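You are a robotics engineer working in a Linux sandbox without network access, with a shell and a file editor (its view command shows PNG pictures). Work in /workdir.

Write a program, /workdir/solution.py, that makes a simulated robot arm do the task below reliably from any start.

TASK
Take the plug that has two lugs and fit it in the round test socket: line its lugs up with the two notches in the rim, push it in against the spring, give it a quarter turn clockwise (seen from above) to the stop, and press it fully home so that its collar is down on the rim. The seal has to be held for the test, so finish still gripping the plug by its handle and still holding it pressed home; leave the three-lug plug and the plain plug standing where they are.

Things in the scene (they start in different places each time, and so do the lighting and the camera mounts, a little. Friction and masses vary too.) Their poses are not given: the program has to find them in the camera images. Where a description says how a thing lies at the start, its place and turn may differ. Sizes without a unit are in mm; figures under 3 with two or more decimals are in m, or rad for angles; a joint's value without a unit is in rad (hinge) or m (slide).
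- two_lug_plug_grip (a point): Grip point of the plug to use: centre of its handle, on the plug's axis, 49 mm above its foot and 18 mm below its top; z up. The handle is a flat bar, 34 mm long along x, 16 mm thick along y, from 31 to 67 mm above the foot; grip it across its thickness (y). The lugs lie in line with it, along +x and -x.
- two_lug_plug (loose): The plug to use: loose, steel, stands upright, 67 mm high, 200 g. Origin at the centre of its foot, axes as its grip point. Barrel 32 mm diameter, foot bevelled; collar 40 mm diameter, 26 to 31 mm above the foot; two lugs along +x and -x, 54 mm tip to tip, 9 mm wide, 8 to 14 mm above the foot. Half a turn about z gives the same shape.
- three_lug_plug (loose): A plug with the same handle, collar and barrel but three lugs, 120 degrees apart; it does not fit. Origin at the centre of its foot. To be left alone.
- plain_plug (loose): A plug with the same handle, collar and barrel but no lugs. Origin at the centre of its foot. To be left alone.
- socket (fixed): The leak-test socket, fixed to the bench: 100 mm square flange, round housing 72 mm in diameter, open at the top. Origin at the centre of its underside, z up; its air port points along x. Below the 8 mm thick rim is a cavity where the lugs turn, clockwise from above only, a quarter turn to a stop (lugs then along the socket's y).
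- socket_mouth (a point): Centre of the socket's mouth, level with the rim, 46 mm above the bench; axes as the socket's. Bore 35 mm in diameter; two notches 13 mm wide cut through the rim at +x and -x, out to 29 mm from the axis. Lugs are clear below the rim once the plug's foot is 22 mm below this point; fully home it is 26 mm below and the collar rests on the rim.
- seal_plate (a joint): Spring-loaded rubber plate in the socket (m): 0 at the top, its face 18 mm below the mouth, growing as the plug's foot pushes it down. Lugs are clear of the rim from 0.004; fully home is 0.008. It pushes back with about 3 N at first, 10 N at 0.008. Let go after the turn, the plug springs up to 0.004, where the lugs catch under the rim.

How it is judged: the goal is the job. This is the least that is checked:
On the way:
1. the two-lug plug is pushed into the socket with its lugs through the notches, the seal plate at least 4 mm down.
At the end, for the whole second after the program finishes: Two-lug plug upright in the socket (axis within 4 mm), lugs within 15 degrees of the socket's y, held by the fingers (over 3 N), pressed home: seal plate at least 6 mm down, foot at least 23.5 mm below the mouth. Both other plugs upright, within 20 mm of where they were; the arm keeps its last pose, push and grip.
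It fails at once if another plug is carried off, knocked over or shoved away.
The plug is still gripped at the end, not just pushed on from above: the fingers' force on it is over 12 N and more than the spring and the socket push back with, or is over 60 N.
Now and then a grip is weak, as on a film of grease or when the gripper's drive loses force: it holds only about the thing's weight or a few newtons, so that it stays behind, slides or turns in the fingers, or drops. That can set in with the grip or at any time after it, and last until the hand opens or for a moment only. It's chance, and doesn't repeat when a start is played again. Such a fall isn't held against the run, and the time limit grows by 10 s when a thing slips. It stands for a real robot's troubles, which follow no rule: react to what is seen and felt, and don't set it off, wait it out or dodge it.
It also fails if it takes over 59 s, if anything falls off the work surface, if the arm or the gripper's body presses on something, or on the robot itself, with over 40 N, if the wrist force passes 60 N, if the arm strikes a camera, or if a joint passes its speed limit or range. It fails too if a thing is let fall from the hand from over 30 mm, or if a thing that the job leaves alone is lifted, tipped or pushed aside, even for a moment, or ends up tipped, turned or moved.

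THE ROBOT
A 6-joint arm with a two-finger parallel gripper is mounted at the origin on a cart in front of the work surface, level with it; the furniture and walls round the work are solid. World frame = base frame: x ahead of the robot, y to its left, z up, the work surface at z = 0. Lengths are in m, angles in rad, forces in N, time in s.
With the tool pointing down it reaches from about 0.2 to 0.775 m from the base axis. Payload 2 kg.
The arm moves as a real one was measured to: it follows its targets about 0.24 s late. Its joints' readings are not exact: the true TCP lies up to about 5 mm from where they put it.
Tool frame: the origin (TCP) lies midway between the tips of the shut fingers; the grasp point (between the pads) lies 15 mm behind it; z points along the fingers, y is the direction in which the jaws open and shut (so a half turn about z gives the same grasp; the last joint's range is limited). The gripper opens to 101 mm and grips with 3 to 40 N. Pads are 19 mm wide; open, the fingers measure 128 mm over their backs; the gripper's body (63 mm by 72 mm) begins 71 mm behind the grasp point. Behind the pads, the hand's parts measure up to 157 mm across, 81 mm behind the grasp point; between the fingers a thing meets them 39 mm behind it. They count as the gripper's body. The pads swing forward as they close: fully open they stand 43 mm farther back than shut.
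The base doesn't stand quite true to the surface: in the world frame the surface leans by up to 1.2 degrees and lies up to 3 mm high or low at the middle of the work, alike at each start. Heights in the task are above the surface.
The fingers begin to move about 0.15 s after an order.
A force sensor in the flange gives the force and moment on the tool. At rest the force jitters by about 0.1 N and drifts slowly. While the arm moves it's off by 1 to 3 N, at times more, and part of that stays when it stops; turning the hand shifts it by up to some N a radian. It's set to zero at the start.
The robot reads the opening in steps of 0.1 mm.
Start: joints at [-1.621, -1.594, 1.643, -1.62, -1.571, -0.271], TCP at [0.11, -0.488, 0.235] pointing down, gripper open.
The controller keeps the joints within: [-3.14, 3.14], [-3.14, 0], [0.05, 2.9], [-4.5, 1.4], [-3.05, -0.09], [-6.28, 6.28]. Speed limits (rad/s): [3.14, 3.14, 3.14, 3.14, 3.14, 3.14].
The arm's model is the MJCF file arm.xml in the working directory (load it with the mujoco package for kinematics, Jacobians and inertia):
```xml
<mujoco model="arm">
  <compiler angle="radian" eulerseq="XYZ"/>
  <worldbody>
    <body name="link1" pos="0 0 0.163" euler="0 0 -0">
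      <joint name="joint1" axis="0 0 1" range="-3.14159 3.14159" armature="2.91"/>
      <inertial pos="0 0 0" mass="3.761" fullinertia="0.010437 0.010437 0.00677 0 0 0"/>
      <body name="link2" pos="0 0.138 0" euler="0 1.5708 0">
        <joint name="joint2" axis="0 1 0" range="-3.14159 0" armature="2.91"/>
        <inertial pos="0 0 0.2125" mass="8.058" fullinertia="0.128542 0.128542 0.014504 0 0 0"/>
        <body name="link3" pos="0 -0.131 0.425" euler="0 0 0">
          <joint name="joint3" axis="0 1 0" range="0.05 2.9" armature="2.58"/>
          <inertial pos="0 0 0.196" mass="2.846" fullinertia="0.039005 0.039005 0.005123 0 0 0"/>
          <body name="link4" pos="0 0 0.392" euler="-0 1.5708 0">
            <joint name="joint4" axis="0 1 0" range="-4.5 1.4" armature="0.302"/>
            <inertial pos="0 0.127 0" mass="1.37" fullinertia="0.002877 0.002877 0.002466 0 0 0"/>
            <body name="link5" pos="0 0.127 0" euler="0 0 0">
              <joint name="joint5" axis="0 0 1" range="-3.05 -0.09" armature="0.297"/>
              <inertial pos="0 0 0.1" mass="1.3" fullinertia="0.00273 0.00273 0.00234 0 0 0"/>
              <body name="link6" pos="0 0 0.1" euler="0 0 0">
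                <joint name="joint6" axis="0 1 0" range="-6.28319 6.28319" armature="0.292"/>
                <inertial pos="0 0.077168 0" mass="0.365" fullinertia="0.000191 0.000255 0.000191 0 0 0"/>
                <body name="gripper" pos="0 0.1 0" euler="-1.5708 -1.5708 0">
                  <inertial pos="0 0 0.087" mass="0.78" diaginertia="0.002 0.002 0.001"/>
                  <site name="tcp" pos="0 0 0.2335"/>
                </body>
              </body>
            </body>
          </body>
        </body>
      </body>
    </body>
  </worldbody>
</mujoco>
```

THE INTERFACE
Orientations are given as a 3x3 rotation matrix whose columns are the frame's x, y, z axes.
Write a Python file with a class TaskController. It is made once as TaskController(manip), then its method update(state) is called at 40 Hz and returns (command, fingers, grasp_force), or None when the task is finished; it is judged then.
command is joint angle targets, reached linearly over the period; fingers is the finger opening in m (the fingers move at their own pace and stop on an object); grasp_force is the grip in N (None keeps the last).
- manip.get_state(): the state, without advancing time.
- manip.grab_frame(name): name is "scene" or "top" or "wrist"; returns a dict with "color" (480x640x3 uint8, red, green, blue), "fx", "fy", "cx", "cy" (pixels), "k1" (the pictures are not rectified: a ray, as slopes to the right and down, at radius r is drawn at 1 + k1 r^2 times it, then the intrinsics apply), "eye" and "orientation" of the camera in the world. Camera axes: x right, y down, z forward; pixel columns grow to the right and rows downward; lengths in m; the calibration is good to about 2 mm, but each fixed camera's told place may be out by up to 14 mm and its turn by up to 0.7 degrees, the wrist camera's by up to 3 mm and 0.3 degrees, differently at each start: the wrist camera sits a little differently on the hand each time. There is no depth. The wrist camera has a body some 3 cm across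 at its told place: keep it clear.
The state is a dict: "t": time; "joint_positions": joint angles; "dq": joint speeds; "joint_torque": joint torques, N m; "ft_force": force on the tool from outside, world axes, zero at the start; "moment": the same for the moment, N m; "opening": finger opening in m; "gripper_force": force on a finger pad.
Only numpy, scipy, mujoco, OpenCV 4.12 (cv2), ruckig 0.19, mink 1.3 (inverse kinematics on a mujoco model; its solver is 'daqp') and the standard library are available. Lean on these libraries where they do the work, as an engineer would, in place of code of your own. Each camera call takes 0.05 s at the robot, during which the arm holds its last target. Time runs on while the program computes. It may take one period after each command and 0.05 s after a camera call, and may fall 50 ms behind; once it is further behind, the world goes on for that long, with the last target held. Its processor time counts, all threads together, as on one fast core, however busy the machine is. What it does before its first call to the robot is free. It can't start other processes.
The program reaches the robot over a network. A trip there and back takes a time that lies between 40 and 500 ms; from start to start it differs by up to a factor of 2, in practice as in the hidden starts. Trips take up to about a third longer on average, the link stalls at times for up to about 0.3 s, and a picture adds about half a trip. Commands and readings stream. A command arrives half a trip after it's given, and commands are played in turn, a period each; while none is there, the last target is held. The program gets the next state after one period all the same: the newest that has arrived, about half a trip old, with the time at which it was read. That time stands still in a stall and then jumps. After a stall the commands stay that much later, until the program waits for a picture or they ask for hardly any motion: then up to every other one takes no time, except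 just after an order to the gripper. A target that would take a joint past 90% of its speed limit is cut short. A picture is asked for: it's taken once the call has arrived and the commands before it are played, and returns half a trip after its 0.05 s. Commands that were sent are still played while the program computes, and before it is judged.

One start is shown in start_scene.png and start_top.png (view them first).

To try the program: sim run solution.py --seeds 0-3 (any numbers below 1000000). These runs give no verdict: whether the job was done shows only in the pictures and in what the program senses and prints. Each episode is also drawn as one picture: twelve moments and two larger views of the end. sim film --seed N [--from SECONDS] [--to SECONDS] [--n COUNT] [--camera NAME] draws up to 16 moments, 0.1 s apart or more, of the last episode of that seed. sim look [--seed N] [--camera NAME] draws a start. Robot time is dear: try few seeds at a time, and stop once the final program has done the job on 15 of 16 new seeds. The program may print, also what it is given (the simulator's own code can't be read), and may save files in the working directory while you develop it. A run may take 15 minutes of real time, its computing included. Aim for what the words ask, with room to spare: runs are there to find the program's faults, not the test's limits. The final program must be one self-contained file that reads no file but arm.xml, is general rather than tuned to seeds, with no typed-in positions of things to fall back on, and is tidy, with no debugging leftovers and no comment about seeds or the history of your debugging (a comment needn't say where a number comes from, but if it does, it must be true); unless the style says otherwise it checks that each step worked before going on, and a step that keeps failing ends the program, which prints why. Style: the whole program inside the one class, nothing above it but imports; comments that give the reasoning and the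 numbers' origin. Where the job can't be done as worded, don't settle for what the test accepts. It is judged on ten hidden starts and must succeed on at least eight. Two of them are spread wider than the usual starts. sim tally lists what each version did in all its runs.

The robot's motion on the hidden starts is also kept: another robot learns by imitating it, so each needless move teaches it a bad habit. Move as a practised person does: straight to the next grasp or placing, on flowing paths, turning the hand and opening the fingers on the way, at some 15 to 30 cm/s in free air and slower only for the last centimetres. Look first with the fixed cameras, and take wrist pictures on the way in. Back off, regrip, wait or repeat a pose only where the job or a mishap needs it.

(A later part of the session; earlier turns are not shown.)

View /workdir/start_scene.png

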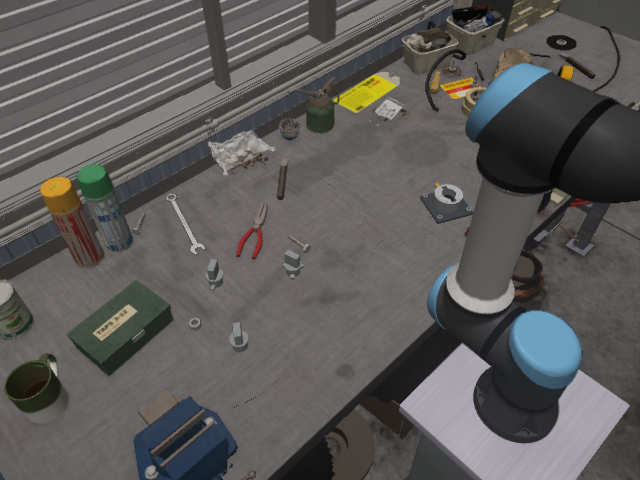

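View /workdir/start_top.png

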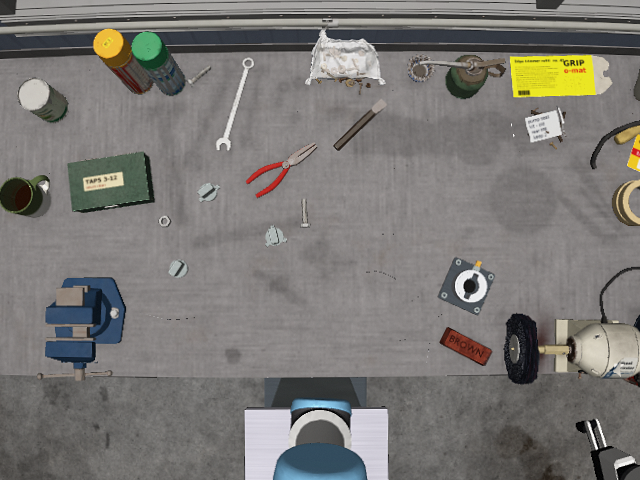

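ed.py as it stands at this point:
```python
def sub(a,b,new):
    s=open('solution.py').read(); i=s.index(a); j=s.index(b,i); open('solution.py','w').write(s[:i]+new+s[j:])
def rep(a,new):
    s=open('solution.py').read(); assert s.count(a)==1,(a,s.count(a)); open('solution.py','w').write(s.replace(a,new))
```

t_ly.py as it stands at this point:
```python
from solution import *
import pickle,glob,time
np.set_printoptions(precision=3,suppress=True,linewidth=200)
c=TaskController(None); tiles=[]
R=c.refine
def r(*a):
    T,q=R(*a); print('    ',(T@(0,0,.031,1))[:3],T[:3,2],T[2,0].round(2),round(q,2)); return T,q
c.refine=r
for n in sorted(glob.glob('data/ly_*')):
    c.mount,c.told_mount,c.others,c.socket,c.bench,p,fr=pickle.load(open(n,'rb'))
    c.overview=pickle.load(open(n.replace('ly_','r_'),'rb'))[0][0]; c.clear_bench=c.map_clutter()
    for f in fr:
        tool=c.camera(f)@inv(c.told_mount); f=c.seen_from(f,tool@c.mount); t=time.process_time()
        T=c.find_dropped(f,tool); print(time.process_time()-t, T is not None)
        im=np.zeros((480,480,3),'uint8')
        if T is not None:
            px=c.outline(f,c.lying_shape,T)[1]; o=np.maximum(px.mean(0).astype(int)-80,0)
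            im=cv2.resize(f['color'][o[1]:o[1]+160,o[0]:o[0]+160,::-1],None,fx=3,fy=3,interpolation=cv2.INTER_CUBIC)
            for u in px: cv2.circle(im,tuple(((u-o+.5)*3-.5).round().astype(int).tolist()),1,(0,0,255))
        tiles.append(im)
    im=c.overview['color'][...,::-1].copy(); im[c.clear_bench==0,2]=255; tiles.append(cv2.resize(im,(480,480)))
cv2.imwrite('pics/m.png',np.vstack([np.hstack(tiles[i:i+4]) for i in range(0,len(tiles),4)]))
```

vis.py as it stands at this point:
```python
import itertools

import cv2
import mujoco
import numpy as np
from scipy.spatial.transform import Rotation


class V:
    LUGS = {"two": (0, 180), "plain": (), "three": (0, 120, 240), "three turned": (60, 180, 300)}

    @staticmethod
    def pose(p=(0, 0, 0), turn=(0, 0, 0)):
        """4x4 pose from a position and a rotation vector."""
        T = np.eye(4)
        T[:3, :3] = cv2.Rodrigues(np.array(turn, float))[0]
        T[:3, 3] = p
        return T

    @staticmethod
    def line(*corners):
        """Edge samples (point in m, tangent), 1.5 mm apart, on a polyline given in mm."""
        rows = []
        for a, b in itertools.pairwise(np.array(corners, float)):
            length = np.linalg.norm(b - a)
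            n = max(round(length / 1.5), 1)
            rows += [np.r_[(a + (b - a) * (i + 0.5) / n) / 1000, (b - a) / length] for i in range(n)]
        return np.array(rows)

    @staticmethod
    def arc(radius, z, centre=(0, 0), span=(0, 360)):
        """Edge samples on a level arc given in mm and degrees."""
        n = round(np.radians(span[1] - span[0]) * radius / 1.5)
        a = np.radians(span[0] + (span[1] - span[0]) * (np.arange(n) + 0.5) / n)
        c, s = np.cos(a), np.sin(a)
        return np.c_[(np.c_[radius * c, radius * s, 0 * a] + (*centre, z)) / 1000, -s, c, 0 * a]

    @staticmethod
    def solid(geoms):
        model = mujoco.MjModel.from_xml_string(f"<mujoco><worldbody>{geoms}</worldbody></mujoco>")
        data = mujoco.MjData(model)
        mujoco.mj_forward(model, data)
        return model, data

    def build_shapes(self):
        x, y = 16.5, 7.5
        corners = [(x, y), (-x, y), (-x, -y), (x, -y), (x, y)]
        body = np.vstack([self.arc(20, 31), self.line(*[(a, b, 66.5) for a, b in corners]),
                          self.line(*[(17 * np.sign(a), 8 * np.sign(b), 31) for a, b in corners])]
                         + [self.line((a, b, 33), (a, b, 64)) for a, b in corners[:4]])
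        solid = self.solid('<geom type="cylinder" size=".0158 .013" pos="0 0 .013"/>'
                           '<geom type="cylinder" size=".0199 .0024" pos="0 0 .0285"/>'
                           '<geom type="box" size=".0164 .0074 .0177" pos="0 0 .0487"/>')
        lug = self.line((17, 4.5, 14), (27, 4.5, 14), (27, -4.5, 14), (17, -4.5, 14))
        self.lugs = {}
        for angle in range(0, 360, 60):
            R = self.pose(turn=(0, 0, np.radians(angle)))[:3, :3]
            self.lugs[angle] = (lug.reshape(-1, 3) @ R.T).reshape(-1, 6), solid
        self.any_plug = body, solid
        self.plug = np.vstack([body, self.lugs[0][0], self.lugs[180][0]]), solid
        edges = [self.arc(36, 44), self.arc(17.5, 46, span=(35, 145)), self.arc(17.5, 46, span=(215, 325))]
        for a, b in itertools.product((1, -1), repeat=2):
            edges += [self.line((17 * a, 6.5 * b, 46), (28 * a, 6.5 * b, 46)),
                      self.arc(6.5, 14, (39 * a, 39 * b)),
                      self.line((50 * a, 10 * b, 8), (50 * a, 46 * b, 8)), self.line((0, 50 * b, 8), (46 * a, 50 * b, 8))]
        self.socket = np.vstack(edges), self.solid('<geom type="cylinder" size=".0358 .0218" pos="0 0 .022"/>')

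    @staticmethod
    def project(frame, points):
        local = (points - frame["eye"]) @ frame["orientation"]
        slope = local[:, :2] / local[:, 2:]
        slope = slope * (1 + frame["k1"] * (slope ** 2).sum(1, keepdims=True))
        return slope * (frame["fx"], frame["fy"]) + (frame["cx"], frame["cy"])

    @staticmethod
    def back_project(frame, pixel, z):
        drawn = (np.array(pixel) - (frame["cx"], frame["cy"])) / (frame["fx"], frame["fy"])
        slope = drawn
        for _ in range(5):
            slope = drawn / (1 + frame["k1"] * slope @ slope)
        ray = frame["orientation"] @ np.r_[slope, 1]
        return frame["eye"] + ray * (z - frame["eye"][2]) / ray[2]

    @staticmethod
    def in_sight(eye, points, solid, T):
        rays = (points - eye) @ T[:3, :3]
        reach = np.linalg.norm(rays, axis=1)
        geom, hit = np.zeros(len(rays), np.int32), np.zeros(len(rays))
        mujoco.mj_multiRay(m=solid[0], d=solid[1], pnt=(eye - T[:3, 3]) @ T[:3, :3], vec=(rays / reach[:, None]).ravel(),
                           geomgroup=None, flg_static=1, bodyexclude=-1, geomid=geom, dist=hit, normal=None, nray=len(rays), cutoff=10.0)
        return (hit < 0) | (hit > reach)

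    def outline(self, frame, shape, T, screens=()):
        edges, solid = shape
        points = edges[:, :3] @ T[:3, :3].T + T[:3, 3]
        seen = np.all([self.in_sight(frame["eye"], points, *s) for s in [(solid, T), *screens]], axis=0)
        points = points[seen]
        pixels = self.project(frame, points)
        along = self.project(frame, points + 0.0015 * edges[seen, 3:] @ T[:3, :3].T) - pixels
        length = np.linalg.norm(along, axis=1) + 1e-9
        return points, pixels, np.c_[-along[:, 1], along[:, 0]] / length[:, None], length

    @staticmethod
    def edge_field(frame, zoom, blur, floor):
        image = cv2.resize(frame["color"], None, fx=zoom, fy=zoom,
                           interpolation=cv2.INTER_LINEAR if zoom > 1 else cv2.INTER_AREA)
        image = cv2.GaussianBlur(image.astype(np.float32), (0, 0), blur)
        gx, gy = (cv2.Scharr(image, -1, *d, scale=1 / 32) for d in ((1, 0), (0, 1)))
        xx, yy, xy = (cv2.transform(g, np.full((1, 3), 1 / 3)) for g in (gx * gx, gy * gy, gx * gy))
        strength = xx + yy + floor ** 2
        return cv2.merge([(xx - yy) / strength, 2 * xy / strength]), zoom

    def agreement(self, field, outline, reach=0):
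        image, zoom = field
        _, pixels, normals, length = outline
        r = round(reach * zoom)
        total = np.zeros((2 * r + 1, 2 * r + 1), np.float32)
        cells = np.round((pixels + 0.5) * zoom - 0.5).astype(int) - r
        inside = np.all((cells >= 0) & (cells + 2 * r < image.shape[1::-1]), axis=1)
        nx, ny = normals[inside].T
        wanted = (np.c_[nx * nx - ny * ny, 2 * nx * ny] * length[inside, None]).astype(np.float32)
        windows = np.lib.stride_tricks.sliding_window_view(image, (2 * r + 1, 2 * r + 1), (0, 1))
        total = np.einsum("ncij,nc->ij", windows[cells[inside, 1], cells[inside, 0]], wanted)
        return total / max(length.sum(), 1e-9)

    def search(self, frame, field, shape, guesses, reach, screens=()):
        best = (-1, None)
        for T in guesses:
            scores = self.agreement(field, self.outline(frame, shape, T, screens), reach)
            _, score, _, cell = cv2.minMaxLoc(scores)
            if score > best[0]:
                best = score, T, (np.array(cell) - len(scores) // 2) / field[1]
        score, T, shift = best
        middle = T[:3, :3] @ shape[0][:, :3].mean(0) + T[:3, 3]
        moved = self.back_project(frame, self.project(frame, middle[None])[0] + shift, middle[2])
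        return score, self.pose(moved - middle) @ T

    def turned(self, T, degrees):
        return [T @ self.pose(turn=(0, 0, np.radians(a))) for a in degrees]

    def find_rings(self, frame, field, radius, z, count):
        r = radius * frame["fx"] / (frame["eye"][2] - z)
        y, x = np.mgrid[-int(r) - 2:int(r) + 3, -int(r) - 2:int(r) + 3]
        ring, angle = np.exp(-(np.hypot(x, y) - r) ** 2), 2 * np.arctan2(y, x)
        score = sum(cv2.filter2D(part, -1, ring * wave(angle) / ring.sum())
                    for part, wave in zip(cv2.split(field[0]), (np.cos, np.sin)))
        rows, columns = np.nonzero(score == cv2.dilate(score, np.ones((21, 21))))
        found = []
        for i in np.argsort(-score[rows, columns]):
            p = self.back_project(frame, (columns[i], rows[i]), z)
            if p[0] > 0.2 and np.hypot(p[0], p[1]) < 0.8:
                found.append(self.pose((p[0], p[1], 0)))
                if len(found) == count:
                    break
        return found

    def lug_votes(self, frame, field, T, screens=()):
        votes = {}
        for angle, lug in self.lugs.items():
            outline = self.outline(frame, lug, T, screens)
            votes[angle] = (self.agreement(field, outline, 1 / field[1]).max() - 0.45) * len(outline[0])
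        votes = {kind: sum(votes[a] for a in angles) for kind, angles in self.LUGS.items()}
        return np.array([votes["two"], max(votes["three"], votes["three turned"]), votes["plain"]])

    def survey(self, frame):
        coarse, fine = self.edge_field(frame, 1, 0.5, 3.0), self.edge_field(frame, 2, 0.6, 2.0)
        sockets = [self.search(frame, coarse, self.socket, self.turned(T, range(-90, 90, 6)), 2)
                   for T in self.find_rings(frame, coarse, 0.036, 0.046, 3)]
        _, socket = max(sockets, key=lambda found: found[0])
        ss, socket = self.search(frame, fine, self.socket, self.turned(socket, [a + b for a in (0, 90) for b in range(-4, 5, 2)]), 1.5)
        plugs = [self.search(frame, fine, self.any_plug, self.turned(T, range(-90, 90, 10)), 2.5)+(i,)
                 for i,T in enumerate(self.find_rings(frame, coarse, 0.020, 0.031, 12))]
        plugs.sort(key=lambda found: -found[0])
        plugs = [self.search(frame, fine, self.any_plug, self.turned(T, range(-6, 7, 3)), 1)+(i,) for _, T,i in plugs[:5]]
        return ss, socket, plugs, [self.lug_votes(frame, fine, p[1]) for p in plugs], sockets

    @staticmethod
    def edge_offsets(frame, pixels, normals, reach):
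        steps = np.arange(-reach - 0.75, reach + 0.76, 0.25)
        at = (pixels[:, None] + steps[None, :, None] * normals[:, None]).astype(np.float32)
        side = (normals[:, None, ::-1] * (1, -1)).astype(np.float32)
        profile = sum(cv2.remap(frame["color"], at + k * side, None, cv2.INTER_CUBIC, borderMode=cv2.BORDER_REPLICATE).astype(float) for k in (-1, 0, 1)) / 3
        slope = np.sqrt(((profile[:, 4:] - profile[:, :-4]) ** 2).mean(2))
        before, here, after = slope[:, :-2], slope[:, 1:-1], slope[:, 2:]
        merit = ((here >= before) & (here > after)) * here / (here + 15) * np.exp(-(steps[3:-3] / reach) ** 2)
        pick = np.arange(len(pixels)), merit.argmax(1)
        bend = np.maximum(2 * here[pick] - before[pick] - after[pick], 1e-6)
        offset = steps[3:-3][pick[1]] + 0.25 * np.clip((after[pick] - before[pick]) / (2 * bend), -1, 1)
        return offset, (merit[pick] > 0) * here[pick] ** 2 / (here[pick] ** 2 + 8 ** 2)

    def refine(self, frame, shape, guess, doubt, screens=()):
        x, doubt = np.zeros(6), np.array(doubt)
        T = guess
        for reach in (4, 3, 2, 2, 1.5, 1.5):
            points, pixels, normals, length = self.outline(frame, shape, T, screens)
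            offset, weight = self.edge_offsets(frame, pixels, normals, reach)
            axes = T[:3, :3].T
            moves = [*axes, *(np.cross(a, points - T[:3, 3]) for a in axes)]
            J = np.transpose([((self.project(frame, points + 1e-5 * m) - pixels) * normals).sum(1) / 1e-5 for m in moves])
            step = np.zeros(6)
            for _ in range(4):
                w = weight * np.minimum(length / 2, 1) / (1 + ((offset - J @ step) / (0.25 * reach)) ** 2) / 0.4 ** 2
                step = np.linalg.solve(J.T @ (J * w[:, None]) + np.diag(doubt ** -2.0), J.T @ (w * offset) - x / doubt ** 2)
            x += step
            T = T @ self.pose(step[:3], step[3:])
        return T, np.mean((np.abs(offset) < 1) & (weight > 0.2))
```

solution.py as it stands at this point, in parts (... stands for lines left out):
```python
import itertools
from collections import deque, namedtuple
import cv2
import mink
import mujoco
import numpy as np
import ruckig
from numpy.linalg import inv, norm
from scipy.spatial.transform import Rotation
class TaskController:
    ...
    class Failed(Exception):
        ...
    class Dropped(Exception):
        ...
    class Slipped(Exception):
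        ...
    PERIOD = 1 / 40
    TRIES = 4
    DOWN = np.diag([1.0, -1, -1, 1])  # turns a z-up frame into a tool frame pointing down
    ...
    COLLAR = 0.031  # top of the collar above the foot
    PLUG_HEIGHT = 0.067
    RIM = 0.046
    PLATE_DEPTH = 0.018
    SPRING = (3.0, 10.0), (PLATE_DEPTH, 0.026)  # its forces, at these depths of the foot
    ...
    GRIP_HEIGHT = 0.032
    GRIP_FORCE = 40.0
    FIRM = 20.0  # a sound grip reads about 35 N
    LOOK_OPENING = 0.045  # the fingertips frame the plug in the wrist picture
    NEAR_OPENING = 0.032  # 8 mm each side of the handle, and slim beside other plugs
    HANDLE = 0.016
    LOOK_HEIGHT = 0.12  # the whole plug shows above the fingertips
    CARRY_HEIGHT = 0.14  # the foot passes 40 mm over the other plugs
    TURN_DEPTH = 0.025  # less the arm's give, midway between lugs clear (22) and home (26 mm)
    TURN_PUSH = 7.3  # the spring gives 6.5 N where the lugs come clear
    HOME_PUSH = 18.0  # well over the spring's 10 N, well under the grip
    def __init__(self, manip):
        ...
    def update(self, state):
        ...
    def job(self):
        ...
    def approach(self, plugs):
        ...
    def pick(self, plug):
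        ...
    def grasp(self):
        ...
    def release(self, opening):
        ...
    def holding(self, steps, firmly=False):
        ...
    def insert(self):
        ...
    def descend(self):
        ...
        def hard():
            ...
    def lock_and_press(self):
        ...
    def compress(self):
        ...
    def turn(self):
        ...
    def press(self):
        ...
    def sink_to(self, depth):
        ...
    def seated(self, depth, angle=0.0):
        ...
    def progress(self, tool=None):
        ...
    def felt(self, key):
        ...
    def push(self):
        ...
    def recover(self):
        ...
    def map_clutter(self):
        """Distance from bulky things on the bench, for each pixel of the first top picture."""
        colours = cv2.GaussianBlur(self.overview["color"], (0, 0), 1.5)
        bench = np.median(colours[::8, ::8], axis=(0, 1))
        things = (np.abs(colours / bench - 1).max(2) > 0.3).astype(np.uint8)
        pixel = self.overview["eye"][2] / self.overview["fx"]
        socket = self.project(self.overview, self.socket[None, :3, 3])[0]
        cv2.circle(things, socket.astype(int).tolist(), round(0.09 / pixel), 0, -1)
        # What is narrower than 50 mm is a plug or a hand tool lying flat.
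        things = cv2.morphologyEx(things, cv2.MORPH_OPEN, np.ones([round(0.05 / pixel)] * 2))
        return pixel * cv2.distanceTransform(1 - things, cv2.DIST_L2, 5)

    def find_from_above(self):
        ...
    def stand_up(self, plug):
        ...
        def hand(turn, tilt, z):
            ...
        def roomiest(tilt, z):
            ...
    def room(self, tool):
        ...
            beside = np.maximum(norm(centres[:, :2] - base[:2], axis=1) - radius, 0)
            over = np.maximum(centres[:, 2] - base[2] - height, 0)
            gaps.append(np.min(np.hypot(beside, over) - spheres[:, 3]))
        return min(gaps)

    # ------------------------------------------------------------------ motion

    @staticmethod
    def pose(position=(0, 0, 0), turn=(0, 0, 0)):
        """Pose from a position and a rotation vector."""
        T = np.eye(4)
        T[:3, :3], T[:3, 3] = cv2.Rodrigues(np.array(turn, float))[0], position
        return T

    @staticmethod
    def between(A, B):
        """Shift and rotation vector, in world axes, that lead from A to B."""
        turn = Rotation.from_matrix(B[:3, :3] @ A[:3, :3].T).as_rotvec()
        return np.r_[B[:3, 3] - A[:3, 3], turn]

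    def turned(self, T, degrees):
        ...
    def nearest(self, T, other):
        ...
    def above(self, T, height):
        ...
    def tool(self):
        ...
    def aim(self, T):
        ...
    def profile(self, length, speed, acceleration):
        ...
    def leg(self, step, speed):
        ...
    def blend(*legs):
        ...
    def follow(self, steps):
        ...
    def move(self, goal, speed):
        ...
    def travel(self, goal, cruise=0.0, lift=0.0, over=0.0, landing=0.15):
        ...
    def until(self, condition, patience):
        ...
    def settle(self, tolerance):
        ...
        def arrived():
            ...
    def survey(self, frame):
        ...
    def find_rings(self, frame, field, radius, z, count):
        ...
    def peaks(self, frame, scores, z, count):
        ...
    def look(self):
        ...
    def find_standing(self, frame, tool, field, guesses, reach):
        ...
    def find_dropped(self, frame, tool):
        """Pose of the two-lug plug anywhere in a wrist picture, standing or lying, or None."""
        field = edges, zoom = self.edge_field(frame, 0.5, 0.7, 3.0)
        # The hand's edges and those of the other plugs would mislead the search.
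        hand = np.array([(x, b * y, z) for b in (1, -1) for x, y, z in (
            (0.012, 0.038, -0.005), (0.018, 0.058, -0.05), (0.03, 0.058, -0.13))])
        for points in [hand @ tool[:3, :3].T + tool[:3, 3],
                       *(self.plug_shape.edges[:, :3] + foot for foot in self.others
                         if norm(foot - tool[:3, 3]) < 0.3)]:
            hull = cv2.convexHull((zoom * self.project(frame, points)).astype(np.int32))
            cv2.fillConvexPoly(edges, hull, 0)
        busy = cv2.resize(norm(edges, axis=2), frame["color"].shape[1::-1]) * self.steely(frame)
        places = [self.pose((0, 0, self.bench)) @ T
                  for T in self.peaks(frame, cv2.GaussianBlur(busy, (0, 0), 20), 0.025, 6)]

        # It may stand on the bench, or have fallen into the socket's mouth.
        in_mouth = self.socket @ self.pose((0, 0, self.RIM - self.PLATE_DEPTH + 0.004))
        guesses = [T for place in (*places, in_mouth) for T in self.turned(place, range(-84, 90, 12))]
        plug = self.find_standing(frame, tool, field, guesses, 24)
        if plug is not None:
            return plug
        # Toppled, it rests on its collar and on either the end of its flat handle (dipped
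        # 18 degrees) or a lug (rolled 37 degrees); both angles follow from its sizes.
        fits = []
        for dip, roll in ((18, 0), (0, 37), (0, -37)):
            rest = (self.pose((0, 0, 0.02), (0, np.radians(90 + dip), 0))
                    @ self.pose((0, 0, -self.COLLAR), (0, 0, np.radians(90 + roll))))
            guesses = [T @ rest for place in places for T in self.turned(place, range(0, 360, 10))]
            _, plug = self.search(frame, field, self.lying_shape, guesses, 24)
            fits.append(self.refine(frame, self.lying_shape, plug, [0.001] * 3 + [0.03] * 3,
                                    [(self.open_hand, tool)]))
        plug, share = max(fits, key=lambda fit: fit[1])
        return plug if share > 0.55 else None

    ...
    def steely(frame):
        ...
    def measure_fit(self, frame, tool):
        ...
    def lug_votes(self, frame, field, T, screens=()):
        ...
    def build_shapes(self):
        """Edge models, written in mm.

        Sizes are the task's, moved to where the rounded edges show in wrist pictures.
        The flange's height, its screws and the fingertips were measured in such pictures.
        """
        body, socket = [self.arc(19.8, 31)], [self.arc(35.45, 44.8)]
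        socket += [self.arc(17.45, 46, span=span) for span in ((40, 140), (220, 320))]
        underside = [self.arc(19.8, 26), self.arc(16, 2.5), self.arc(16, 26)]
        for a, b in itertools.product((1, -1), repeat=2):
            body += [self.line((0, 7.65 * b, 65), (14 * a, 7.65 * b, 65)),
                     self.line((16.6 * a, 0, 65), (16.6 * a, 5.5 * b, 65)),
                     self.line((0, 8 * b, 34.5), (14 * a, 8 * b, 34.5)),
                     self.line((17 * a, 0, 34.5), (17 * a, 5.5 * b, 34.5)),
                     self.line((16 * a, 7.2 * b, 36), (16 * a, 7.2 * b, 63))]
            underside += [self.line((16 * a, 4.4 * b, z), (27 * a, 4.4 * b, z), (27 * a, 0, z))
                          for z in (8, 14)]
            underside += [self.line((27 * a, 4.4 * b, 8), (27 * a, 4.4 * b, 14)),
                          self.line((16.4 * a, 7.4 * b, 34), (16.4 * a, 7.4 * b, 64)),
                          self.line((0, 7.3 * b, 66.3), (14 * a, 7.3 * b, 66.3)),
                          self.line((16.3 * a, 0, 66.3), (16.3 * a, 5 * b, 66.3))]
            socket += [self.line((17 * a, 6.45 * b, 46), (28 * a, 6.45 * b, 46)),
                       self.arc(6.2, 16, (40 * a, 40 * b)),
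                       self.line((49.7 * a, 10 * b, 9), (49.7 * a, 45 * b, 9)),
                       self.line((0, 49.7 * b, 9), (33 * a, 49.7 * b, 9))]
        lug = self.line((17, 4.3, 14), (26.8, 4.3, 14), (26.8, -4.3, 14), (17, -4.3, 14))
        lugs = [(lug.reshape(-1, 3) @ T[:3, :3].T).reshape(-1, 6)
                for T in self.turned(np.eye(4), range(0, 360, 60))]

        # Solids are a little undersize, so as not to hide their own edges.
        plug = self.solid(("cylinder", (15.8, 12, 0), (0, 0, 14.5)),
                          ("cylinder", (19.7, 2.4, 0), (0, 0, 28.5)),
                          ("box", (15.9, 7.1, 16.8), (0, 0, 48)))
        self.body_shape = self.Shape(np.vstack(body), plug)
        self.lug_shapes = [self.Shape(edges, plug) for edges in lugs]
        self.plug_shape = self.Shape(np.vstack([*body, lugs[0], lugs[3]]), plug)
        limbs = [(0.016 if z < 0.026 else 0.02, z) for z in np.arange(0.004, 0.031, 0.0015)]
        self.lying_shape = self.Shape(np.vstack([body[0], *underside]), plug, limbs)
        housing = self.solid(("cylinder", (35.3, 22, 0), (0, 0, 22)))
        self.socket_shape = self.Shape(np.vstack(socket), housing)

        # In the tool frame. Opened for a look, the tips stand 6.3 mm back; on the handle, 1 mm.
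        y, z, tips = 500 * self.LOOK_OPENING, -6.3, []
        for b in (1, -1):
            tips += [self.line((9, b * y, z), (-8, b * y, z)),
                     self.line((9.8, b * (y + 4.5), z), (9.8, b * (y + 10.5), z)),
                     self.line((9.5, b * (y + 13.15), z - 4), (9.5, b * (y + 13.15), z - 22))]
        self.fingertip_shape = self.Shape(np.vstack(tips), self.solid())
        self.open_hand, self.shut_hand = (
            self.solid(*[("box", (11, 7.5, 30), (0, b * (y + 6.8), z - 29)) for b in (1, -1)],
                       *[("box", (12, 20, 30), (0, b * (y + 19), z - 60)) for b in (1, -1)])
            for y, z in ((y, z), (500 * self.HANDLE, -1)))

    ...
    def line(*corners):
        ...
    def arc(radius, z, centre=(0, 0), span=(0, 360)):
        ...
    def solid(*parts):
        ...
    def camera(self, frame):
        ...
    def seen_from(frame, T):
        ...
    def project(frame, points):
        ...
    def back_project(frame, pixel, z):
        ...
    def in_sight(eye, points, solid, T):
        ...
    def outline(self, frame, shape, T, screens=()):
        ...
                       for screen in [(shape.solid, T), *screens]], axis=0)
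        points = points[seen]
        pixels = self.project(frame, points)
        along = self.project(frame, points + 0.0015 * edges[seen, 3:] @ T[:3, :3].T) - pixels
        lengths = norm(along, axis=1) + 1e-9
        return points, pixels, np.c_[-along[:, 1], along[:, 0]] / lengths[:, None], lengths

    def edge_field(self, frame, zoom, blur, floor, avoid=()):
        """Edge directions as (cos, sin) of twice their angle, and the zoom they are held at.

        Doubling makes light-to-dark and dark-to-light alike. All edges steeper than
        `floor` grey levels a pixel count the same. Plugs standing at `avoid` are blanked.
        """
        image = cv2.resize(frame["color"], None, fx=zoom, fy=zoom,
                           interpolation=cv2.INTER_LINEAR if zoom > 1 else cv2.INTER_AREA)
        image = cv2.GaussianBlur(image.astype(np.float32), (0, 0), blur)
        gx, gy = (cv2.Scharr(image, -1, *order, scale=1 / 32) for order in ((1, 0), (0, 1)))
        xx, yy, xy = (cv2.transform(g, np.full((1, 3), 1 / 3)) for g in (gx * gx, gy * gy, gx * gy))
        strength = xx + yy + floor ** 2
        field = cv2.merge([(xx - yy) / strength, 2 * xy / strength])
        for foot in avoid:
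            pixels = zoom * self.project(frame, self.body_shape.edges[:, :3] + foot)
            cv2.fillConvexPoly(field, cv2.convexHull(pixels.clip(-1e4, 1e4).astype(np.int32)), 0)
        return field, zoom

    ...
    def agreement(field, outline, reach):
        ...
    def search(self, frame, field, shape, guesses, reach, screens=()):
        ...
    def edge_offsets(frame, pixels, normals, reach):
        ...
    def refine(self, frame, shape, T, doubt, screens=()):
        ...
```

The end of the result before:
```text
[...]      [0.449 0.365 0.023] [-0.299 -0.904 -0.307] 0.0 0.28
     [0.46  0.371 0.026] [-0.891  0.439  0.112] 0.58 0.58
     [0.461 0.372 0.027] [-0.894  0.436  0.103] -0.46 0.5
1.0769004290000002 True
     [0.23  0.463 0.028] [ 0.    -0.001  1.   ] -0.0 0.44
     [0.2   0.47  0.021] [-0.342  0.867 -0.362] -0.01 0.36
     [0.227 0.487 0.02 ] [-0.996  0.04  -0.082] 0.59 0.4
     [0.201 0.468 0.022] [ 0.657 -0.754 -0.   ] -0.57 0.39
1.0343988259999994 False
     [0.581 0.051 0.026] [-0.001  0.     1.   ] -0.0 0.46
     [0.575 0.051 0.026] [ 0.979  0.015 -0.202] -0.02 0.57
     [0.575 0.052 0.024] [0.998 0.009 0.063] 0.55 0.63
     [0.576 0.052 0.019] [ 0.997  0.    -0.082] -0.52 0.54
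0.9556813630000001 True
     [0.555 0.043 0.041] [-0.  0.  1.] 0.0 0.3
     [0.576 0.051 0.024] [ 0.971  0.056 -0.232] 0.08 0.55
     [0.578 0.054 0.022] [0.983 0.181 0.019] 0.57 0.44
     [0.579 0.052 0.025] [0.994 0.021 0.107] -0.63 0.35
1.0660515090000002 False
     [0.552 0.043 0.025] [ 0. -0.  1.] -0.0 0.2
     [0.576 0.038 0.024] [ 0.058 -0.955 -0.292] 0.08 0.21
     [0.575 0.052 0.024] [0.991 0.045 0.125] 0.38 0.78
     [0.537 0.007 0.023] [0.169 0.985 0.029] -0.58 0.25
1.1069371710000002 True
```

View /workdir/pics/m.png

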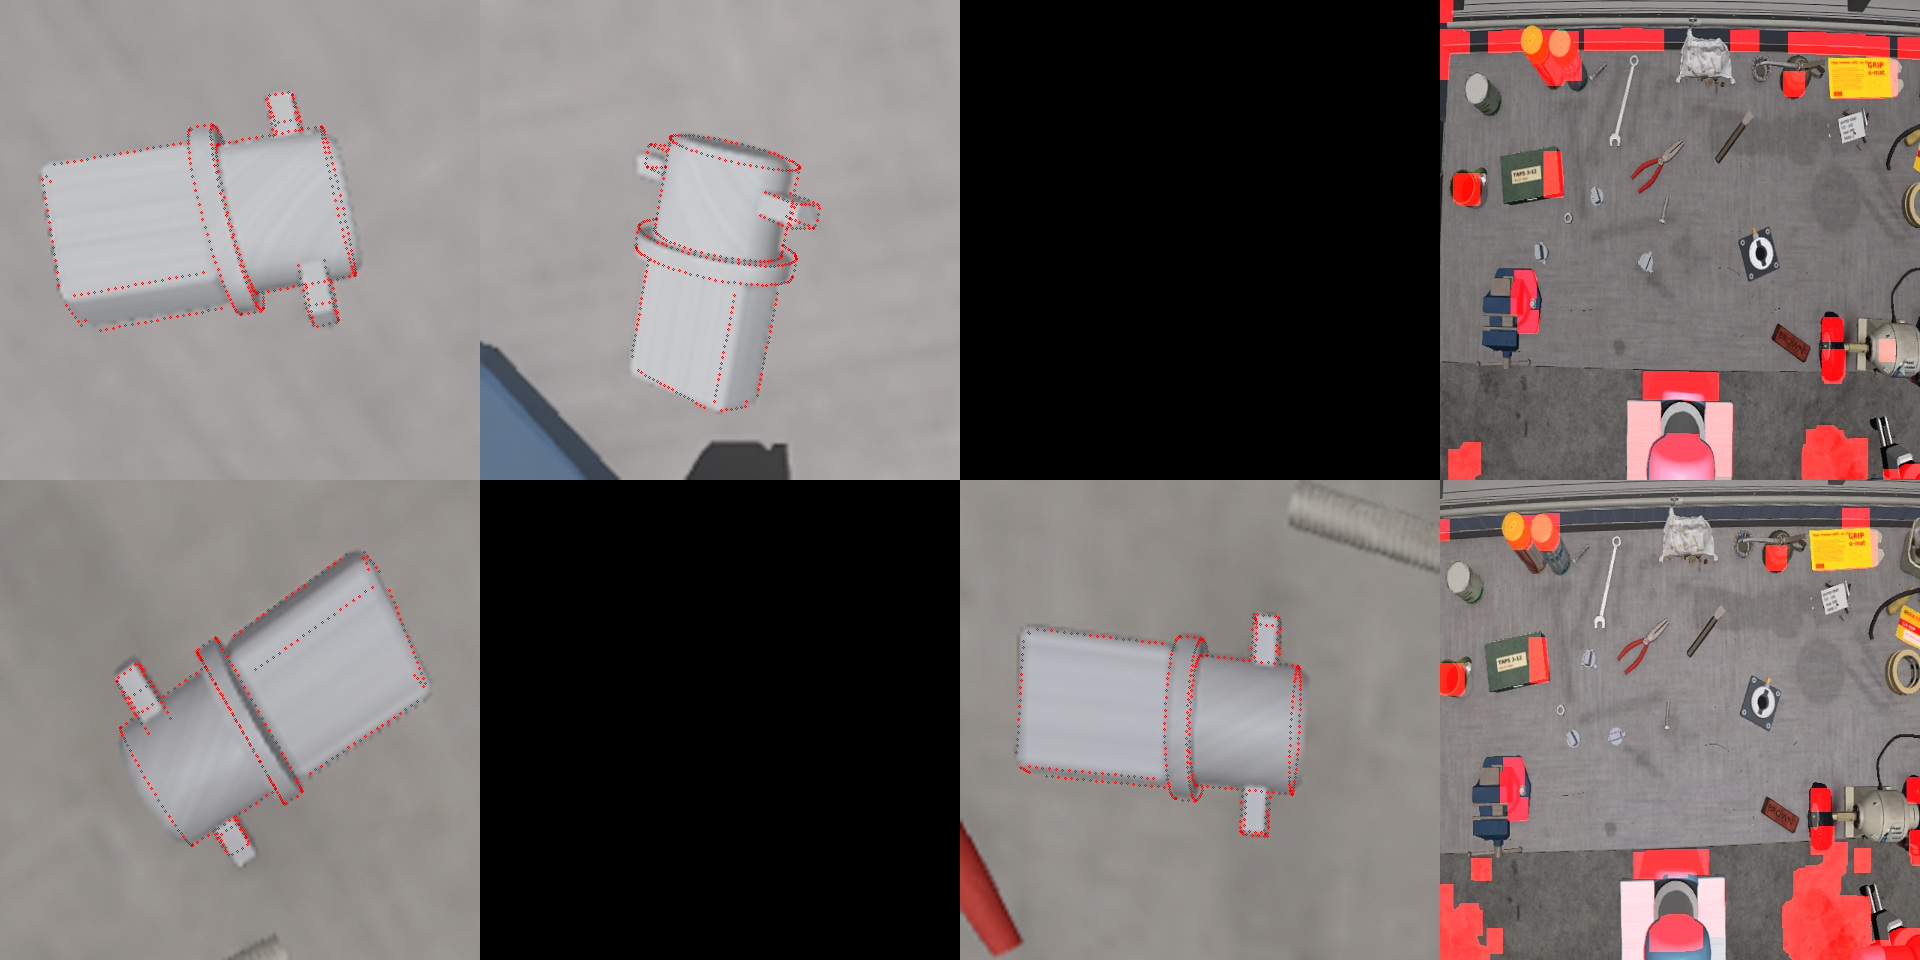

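```bash
cd /workdir; python - <<'E'
from ed import *
sub("        # Toppled, it rests on","    @staticmethod\n    def steely",'''        # Toppled, it rests on collar and foot, handle up by 9 degrees, and rolls until a
        # lug touches; or on collar and flat handle, which then dips by 18 degrees.
        def lying(place, rise, roll):
            return (place @ self.pose((0, 0, 0.02), (0, np.radians(90 - rise), 0))
                    @ self.pose((0, 0, -self.COLLAR), (0, 0, np.radians(90 + roll))))

        guesses = [lying(T, 9, roll) for place in places for roll in (-18, 18)
                   for T in self.turned(place, range(0, 360, 10))]
        _, plug = self.search(frame, field, self.lying_shape, guesses, 24)
        x, y, _, _ = plug @ (0, 0, self.COLLAR, 1)
        place, fits = self.pose((x, y, self.bench), (0, 0, np.arctan2(plug[1, 2], plug[0, 2]))), []
        for rest in ((9, -30), (9, -15), (9, 0), (9, 15), (9, 30), (-18, 0)):
            guesses = [lying(T, *rest) for T in self.turned(place, range(-9, 10, 3))]
            _, plug = self.search(frame, field, self.lying_shape, guesses, 8)
            fits.append(self.refine(frame, self.lying_shape, plug, [0.001] * 3 + [0.01, 0.01, 0.05],
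                                    [(self.open_hand, tool)]))
        plug, share = max(fits, key=lambda fit: fit[1])
        return plug if share > 0.55 else None

''')
rep("self.arc(16, 2.5), self.arc(16, 26)]","self.arc(13, 0.5)]")
rep('''self.solid(("cylinder", (15.8, 12, 0), (0, 0, 14.5)),''','''self.solid(("cylinder", (15.8, 11, 0), (0, 0, 15)),''')
rep("np.arange(0.004, 0.031, 0.0015)","np.arange(0.005, 0.031, 0.0015)")
rep('''        things = cv2.morphologyEx(things, cv2.MORPH_OPEN, np.ones([round(0.05 / pixel)] * 2))
        return pixel * cv2.distanceTransform(1 - things, cv2.DIST_L2, 5)
''','''        _, labels = cv2.connectedComponents(things)
        bulky = labels[cv2.erode(things, np.ones([round(0.05 / pixel)] * 2)) > 0]
        free = np.isin(labels, bulky, invert=True).astype(np.uint8)
        return pixel * cv2.distanceTransform(free, cv2.DIST_L2, 5)
''')
sub("    def edge_field","        image = cv2.resize(frame",'''    @staticmethod
    def edge_field(frame, zoom, blur, floor):
        """Edge directions as (cos, sin) of twice their angle, and the zoom they are held at.

        Doubling makes light-to-dark and dark-to-light alike. All edges much steeper than
        `floor` grey levels a pixel count the same.
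        """
''')
sub("        field = cv2.merge(","    @staticmethod\n    def agreement",'''        return cv2.merge([(xx - yy) / strength, 2 * xy / strength]), zoom

''')
E
python t_ly.py
```

View /workdir/pics/m.png

```text
     [0.479 0.359 0.038] [-0.002 -0.     1.   ] 0.0 0.31
     [0.46  0.379 0.022] [-0.876  0.457  0.155] -0.52 0.56
     [0.458 0.375 0.024] [-0.896  0.415  0.159] -0.09 0.74
     [0.458 0.374 0.023] [-0.902  0.403  0.157] 0.06 0.72
     [0.458 0.375 0.021] [-0.904  0.402  0.147] 0.46 0.84
     [0.458 0.374 0.021] [-0.905  0.399  0.148] 0.47 0.85
     [0.457 0.374 0.027] [-0.869  0.421 -0.261] 0.11 0.33
0.6991322279999999 True
     [0.47  0.361 0.028] [ 0. -0.  1.] -0.0 0.28
     [0.458 0.373 0.022] [-0.891  0.423  0.166] -0.25 0.63
     [0.458 0.373 0.022] [-0.89   0.424  0.167] -0.25 0.63
     [0.458 0.372 0.023] [-0.898  0.414  0.149] -0.14 0.6
     [0.458 0.373 0.021] [-0.902  0.408  0.143] 0.47 0.87
     [0.458 0.373 0.022] [-0.902  0.408  0.142] 0.48 0.87
     [0.456 0.375 0.025] [-0.756  0.597 -0.268] 0.06 0.27
0.8204393610000003 True
     [0.23  0.463 0.028] [ 0.    -0.001  1.   ] -0.0 0.44
     [0.462 0.383 0.023] [-0.876  0.459  0.149] -0.5 0.45
     [0.462 0.382 0.023] [-0.88   0.451  0.147] -0.31 0.51
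     [0.458 0.374 0.022] [-0.894  0.423  0.146] -0.2 0.73
     [0.457 0.374 0.02 ] [-0.895  0.423  0.143] 0.48 0.92
     [0.457 0.374 0.02 ] [-0.898  0.416  0.146] 0.49 0.9
     [0.462 0.379 0.022] [-0.852  0.416 -0.319] 0.11 0.25
0.8184115699999999 True
     [0.581 0.051 0.026] [-0.001  0.     1.   ] -0.0 0.46
     [0.576 0.052 0.023] [0.983 0.021 0.18 ] -0.26 0.8
     [0.576 0.052 0.024] [0.984 0.021 0.177] -0.17 0.75
     [0.575 0.053 0.025] [0.984 0.038 0.171] 0.0 0.79
     [0.576 0.052 0.023] [0.985 0.021 0.171] 0.15 0.88
     [0.576 0.052 0.023] [0.984 0.01  0.177] 0.31 0.86
     [0.576 0.051 0.024] [ 0.965 -0.022 -0.259] -0.02 0.6
0.807905351 True
     [0.555 0.043 0.041] [-0.  0.  1.] 0.0 0.3
     [0.576 0.052 0.019] [0.991 0.086 0.106] -0.54 0.57
     [0.575 0.052 0.019] [0.99  0.027 0.142] -0.02 0.63
     [0.575 0.052 0.019] [0.991 0.028 0.133] 0.09 0.67
     [0.575 0.052 0.02 ] [0.991 0.021 0.131] 0.2 0.68
     [0.575 0.053 0.02 ] [0.989 0.016 0.146] 0.36 0.66
     [0.575 0.052 0.022] [ 0.958  0.047 -0.283] 0.09 0.53
0.8607866230000001 True
     [0.552 0.043 0.025] [ 0. -0.  1.] -0.0 0.2
     [0.576 0.052 0.021] [0.985 0.005 0.175] -0.56 0.77
     [0.576 0.051 0.023] [0.987 0.006 0.16 ] 0.08 0.88
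     [0.576 0.052 0.022] [0.986 0.014 0.166] 0.17 0.87
     [0.576 0.052 0.022] [0.986 0.017 0.168] 0.25 0.88
     [0.576 0.052 0.023] [0.986 0.031 0.165] 0.36 0.88
     [0.579 0.053 0.023] [ 0.951  0.105 -0.292] -0.05 0.5
0.8208168909999998 True
```

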